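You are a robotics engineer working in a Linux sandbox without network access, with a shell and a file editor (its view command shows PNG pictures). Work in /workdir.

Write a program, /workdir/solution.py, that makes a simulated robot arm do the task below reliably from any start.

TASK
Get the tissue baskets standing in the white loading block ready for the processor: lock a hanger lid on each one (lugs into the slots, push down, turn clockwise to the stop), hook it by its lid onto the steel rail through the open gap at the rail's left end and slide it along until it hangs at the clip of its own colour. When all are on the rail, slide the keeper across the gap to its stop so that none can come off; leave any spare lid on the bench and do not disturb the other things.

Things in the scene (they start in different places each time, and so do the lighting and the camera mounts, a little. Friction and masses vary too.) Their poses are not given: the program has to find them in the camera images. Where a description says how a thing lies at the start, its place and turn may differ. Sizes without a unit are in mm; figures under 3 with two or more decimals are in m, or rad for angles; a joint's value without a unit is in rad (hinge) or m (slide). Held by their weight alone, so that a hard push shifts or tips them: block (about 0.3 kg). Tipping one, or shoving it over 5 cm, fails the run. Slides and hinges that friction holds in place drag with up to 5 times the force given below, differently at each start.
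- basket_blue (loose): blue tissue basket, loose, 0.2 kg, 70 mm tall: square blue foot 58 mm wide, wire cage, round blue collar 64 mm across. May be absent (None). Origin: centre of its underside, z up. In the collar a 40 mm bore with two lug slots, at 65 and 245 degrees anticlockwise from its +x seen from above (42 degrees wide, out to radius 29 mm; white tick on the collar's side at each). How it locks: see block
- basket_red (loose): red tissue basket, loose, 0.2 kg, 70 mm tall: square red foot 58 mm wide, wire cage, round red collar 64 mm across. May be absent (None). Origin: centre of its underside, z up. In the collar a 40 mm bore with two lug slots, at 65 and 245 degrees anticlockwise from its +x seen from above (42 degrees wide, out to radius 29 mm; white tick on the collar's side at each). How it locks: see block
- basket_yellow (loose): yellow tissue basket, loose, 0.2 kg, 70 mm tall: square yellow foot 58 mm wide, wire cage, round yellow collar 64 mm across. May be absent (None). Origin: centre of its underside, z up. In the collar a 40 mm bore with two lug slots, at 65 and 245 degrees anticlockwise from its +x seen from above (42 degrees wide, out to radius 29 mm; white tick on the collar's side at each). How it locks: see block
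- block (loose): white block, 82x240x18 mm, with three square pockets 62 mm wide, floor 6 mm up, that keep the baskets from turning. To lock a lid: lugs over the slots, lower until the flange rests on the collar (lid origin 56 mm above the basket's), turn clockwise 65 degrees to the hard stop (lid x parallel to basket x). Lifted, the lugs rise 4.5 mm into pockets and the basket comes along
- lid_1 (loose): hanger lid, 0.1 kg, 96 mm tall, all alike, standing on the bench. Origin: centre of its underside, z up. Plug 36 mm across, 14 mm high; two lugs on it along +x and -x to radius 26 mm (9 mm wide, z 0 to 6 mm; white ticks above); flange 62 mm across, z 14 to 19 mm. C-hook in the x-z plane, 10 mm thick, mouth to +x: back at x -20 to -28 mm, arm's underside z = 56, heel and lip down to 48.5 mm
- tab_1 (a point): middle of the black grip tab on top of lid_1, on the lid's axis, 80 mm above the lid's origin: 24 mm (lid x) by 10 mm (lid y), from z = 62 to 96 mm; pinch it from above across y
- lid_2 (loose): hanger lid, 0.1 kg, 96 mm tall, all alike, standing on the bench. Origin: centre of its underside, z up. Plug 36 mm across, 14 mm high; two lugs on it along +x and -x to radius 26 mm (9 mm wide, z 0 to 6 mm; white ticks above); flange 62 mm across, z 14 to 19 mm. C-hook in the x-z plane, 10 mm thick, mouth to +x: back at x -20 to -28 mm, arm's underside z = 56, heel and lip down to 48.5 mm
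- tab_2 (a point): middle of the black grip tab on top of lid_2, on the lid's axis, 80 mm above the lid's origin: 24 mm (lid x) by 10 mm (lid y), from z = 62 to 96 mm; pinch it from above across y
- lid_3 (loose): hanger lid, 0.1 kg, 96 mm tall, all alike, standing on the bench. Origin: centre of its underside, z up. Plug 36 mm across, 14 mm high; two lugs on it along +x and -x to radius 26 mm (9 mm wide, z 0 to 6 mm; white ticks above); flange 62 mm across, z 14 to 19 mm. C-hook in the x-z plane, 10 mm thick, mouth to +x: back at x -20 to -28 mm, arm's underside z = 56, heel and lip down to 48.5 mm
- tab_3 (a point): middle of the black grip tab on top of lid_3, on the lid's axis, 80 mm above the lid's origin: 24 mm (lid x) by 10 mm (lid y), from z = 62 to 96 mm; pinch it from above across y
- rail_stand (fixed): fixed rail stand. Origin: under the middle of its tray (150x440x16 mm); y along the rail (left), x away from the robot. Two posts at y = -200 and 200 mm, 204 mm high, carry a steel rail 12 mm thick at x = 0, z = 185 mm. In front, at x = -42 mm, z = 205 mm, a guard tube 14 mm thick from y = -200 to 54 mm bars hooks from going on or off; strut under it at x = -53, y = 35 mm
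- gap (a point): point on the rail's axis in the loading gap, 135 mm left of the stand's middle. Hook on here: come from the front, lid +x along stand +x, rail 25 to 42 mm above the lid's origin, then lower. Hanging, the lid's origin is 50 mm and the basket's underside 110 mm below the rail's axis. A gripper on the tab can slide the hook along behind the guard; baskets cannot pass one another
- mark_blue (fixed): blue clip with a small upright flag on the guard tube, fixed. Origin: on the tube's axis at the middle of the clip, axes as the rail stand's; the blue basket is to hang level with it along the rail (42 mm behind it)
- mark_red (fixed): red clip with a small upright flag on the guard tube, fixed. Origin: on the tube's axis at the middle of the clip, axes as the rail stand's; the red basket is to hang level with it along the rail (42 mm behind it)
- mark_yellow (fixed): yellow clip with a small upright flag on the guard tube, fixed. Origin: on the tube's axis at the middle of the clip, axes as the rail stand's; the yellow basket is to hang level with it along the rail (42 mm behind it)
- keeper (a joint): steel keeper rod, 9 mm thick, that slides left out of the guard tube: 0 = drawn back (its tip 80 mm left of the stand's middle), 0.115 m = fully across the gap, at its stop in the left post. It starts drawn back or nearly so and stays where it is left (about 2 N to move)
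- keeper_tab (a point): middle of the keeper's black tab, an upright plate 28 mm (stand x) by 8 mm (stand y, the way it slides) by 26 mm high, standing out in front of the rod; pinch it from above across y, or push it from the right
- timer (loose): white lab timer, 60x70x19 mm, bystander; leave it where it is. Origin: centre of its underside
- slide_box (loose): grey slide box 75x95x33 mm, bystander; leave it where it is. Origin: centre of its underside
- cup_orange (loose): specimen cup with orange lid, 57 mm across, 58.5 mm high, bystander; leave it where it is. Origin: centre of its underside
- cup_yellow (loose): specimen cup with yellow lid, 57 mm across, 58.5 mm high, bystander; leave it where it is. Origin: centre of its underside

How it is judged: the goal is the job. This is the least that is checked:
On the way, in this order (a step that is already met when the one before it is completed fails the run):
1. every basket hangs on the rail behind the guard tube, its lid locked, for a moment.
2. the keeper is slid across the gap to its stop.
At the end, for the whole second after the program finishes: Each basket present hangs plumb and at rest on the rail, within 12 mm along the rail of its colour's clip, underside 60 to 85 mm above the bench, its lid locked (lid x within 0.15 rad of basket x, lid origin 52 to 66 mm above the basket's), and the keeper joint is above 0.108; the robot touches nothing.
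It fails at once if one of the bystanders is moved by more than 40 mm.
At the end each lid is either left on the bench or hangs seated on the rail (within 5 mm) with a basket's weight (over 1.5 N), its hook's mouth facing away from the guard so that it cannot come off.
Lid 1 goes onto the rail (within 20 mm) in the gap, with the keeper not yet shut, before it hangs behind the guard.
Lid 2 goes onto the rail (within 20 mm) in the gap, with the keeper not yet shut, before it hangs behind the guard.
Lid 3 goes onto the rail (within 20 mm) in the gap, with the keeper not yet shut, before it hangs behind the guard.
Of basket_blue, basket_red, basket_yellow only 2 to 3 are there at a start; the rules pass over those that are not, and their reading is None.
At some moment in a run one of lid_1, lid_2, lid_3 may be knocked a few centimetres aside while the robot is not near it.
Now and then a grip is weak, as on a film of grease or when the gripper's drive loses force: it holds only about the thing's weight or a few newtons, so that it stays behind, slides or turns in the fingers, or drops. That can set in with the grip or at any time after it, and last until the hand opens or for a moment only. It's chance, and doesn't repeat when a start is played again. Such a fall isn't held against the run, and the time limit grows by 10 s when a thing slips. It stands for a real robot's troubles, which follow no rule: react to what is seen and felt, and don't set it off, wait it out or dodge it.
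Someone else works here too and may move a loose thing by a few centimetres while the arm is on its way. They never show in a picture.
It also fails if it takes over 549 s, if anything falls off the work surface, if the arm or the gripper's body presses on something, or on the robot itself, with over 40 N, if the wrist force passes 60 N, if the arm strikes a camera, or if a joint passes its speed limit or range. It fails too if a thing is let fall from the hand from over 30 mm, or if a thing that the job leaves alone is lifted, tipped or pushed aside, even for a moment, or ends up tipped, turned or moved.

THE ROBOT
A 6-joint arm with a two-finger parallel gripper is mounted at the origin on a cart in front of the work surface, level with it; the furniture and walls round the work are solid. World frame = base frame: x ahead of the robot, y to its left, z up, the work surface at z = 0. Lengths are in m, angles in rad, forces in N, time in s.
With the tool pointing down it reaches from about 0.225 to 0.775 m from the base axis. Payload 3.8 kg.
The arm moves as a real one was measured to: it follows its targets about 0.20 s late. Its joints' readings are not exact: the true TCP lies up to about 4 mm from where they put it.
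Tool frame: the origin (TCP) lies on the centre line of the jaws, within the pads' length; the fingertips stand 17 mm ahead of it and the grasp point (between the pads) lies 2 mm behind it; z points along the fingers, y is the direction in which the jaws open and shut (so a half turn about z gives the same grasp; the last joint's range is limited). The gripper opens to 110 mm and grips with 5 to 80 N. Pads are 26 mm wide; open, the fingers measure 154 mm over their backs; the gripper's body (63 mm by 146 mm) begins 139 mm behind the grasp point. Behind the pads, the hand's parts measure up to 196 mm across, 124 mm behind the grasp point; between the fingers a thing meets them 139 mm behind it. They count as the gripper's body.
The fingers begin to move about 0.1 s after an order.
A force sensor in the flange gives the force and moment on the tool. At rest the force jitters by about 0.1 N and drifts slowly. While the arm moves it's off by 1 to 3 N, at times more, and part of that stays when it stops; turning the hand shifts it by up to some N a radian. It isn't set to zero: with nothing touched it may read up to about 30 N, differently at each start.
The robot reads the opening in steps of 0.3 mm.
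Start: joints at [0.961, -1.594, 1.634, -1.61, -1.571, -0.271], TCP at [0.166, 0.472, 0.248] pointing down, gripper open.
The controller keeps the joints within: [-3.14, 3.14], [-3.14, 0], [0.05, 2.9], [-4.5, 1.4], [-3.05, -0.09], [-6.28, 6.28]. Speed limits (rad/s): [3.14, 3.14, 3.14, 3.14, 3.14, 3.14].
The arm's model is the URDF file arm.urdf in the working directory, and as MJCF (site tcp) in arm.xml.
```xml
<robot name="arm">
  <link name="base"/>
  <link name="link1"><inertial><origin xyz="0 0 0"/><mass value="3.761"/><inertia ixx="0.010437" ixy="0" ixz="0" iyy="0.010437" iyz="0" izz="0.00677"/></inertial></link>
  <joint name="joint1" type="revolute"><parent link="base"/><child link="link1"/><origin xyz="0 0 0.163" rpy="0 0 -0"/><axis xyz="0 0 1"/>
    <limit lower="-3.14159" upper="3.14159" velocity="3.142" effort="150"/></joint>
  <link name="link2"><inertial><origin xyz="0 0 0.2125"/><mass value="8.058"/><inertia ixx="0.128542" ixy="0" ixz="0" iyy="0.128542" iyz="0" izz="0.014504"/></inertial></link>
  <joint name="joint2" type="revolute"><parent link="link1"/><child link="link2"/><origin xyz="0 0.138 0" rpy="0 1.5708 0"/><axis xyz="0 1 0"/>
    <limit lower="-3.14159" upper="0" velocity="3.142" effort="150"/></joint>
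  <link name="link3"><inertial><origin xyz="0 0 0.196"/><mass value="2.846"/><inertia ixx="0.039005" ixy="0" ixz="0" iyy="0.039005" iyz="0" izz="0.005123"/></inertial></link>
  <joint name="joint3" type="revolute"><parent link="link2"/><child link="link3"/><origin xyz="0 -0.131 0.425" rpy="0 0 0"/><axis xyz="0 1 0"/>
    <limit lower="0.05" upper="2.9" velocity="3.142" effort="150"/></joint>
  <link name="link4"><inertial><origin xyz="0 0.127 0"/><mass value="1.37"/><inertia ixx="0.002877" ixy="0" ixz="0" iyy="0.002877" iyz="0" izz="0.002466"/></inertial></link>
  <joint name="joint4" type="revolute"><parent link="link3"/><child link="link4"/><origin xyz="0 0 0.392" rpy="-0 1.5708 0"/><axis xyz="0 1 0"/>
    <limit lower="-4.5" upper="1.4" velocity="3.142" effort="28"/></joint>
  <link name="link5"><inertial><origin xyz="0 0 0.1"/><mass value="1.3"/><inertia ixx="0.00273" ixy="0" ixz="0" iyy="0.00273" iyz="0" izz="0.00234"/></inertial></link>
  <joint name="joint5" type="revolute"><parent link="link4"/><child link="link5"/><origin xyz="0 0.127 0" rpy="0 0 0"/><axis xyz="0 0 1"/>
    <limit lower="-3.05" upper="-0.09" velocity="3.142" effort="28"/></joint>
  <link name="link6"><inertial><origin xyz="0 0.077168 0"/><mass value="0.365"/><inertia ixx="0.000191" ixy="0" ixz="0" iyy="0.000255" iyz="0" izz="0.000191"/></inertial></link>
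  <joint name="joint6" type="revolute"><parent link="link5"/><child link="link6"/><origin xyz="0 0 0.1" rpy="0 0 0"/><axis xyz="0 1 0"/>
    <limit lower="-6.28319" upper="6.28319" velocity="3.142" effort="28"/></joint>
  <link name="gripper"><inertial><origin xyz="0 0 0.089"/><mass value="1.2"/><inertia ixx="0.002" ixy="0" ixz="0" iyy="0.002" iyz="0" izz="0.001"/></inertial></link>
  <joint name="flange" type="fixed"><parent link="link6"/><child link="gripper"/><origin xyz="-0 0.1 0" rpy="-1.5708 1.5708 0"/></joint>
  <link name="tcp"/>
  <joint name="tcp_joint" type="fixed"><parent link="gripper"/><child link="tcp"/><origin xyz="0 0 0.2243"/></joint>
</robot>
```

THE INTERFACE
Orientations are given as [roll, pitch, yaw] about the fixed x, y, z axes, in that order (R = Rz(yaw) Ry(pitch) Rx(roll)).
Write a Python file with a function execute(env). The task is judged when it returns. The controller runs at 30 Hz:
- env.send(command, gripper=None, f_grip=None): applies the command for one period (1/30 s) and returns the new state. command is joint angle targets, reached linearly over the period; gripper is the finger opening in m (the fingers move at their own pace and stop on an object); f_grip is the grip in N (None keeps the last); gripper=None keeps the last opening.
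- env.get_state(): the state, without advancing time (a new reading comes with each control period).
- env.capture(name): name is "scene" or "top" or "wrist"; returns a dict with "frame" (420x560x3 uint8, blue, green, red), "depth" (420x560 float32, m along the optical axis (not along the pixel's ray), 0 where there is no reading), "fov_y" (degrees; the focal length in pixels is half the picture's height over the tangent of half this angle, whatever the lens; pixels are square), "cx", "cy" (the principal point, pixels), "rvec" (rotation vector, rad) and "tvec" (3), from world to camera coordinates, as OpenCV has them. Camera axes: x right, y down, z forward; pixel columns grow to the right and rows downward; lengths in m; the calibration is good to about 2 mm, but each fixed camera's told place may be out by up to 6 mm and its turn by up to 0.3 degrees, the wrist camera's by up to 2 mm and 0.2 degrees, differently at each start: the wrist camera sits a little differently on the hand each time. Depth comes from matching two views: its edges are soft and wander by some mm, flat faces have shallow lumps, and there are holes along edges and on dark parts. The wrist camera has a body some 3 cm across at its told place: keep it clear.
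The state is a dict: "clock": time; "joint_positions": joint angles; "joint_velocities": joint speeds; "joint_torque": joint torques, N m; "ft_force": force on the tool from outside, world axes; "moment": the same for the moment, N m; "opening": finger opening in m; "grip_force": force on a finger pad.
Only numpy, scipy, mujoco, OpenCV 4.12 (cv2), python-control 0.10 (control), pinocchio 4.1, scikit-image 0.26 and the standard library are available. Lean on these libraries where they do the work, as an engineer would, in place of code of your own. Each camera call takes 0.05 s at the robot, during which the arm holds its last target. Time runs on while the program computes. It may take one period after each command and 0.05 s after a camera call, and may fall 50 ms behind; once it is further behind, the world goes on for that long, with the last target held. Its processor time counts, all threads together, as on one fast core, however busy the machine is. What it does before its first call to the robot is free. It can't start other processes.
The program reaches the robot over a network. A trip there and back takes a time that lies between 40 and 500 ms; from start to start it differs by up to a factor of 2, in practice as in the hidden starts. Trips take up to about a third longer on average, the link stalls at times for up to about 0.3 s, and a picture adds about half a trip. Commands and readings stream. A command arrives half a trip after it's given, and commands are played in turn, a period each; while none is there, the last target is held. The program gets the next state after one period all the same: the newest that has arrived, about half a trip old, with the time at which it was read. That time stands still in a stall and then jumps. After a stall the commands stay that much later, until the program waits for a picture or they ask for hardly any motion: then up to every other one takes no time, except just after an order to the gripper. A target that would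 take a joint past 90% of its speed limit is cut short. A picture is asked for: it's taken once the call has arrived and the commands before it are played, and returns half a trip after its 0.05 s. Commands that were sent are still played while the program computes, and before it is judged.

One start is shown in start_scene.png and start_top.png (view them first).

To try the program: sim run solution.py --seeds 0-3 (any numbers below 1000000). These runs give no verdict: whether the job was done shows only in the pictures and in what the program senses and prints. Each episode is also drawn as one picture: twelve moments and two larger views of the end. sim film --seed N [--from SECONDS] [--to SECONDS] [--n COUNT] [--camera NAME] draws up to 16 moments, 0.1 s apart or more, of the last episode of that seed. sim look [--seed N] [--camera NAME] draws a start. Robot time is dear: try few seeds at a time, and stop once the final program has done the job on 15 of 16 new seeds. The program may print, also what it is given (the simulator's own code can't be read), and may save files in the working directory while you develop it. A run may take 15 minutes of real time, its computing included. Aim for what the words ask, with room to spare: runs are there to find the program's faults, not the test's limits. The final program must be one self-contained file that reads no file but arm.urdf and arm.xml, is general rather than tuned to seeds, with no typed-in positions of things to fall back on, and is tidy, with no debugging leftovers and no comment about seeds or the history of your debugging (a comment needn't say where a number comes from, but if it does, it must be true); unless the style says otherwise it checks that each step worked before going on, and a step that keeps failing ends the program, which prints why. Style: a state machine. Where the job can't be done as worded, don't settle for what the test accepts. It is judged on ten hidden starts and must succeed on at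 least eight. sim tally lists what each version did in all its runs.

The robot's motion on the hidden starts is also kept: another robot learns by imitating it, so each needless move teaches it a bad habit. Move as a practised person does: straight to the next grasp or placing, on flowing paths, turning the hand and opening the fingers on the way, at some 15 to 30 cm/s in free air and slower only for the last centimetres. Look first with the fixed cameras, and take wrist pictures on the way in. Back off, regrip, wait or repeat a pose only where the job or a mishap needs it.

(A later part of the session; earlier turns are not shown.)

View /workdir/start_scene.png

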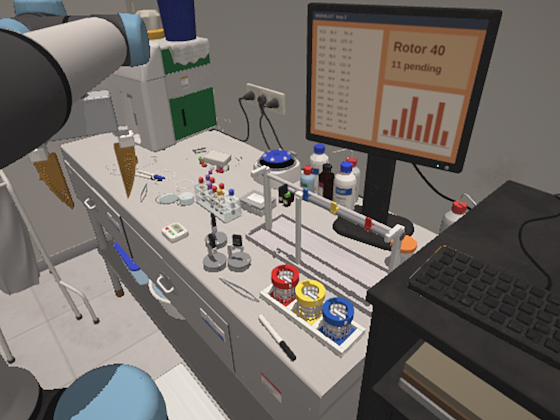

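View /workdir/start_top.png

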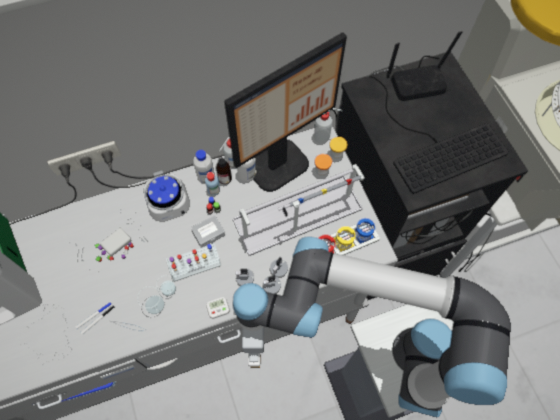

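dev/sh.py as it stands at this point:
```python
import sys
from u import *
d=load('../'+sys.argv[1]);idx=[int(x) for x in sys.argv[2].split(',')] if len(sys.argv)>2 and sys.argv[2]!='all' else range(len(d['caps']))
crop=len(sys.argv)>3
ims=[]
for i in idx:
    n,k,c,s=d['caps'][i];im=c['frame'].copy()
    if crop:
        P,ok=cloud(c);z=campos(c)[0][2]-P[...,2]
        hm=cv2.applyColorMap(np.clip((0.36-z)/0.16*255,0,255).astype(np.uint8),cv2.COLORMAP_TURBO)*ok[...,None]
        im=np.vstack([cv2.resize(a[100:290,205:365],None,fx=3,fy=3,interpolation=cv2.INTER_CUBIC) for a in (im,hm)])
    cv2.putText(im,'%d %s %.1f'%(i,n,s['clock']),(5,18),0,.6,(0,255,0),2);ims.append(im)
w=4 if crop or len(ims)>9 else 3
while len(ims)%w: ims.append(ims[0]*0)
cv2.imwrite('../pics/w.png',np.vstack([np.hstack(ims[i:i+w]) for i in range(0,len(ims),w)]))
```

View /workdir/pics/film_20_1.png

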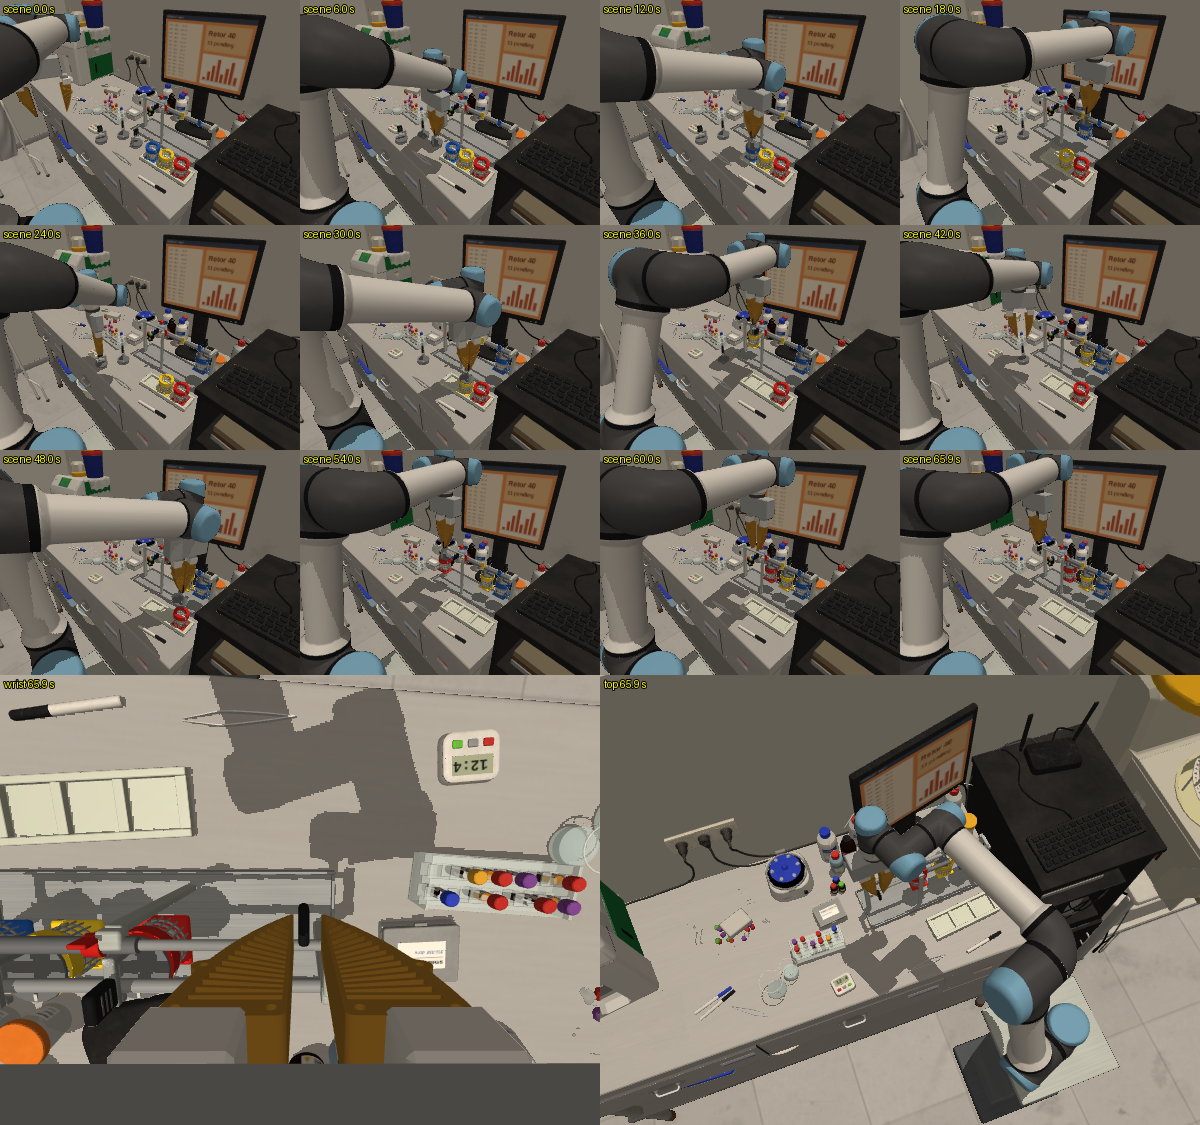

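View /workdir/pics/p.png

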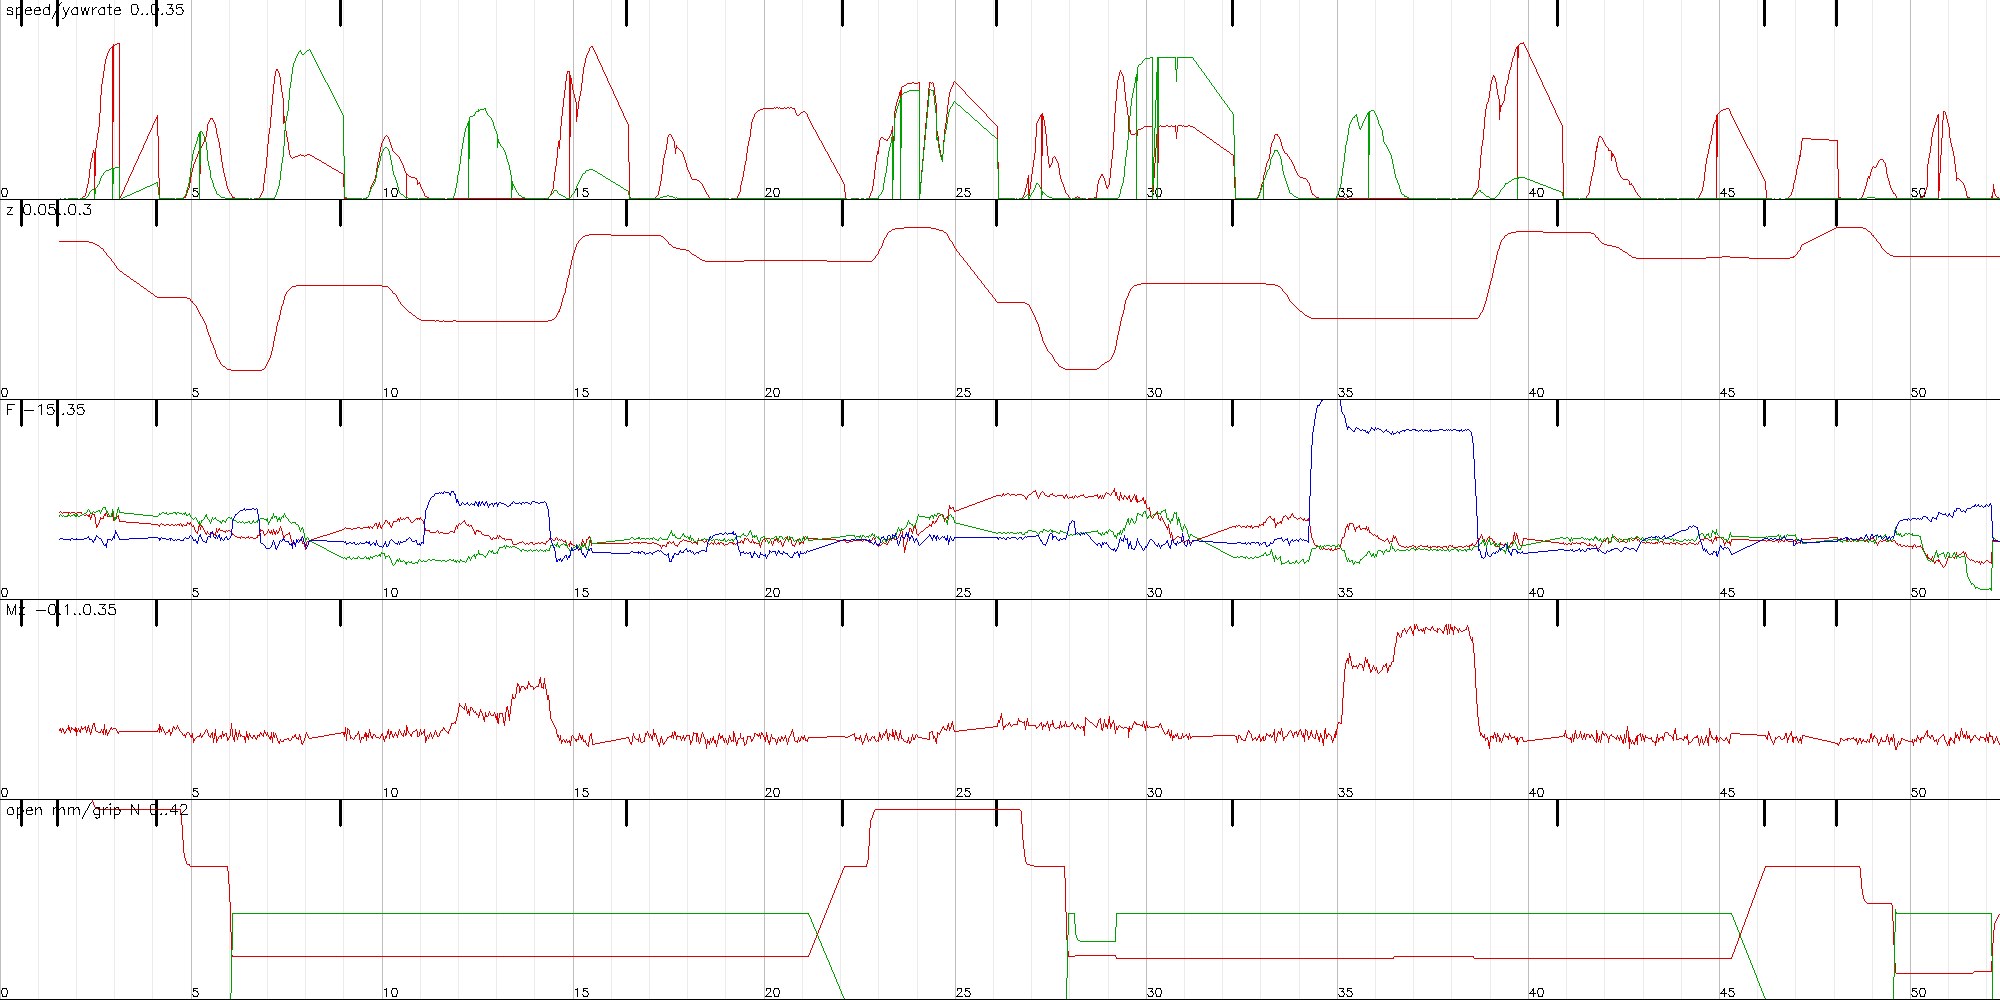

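```bash
cd /workdir; sim film --seed 1 --from 63.8 --to 65.9 --n 12 --camera wrist; cd dev; python pl.py data/run_21620_1680.pkl 38 66; python sh.py data/run_21559_1681.pkl 3,4,7,8 c
```

View /workdir/pics/p.png

View /workdir/pics/w.png

```text
picture: /workdir/pics/part_3_1.png
```

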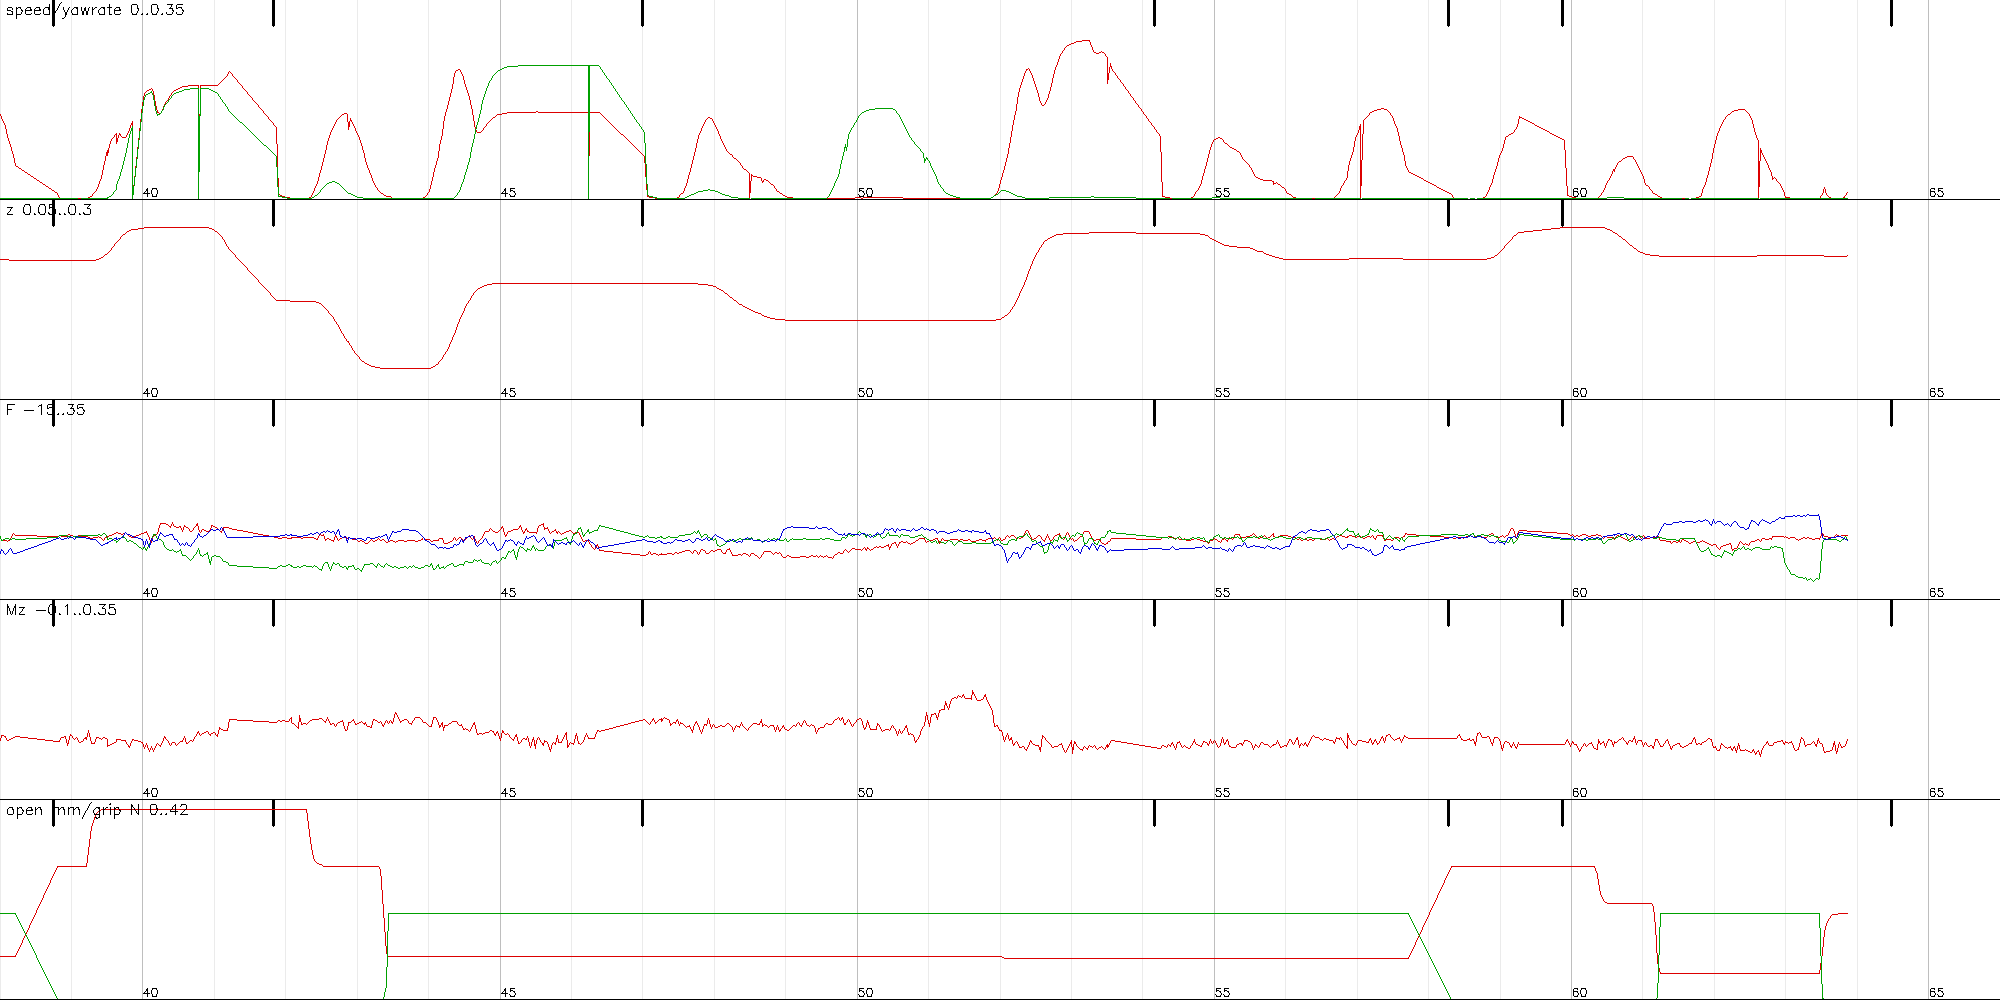

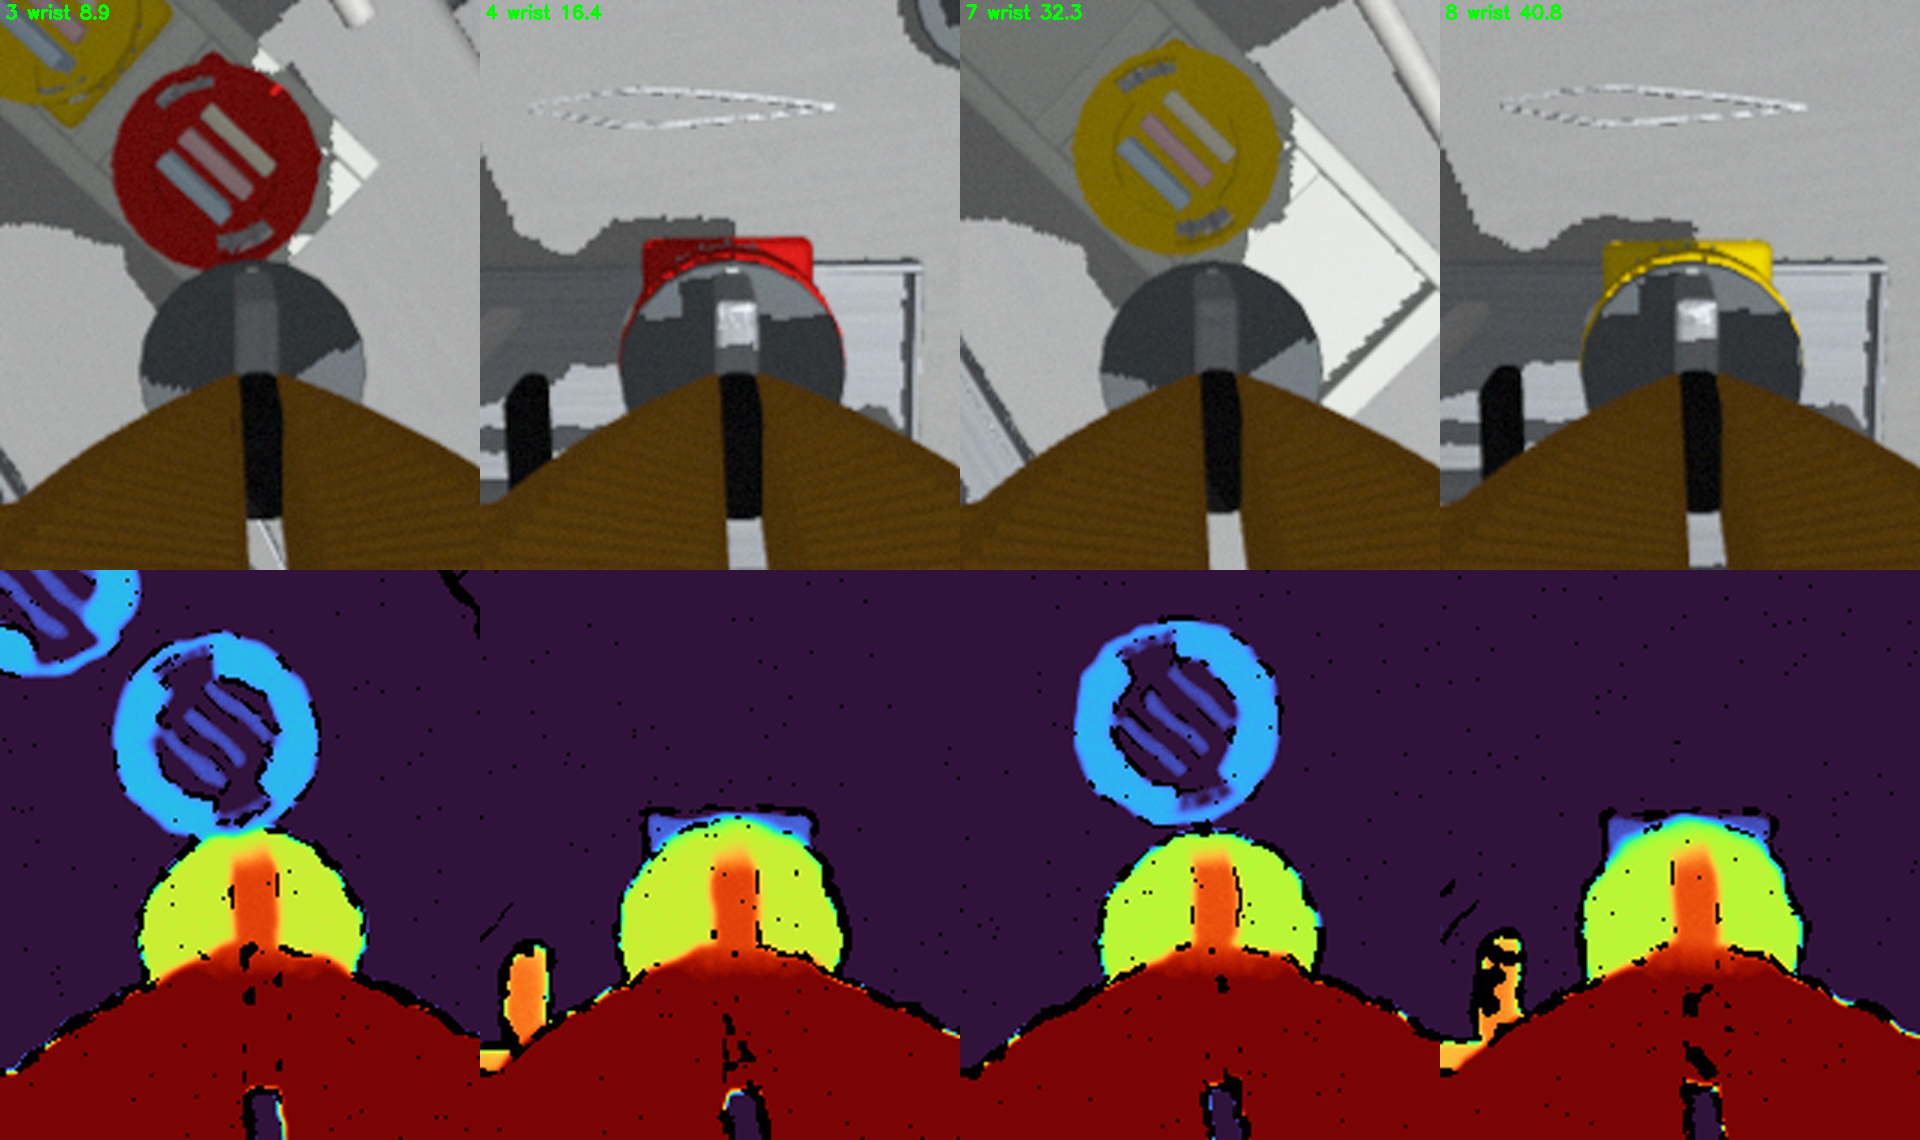

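View /workdir/pics/part_3_1.png

```bash
cd /workdir; sim film --seed 0 --from 52.6 --to 54.8 --n 12 --camera scene;  sim film --seed 3 --from 36.6 --to 40 --n 12 --camera scene
```

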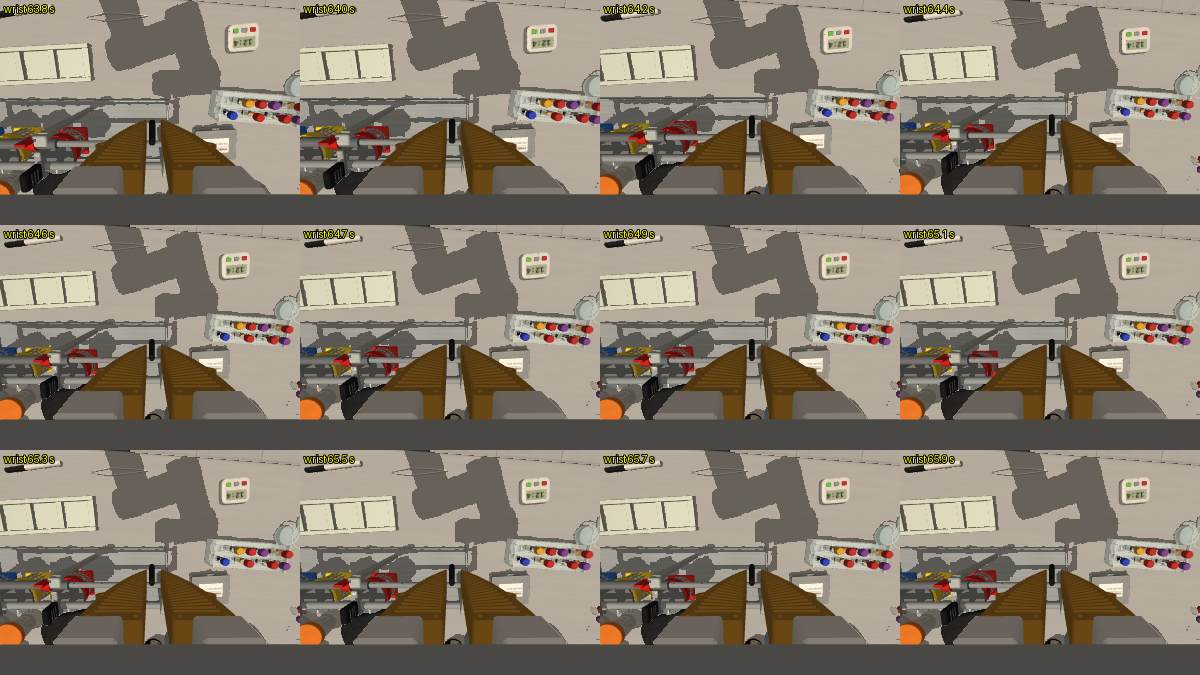

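```text
picture: /workdir/pics/part_4_0.png
picture: /workdir/pics/part_5_3.png
```

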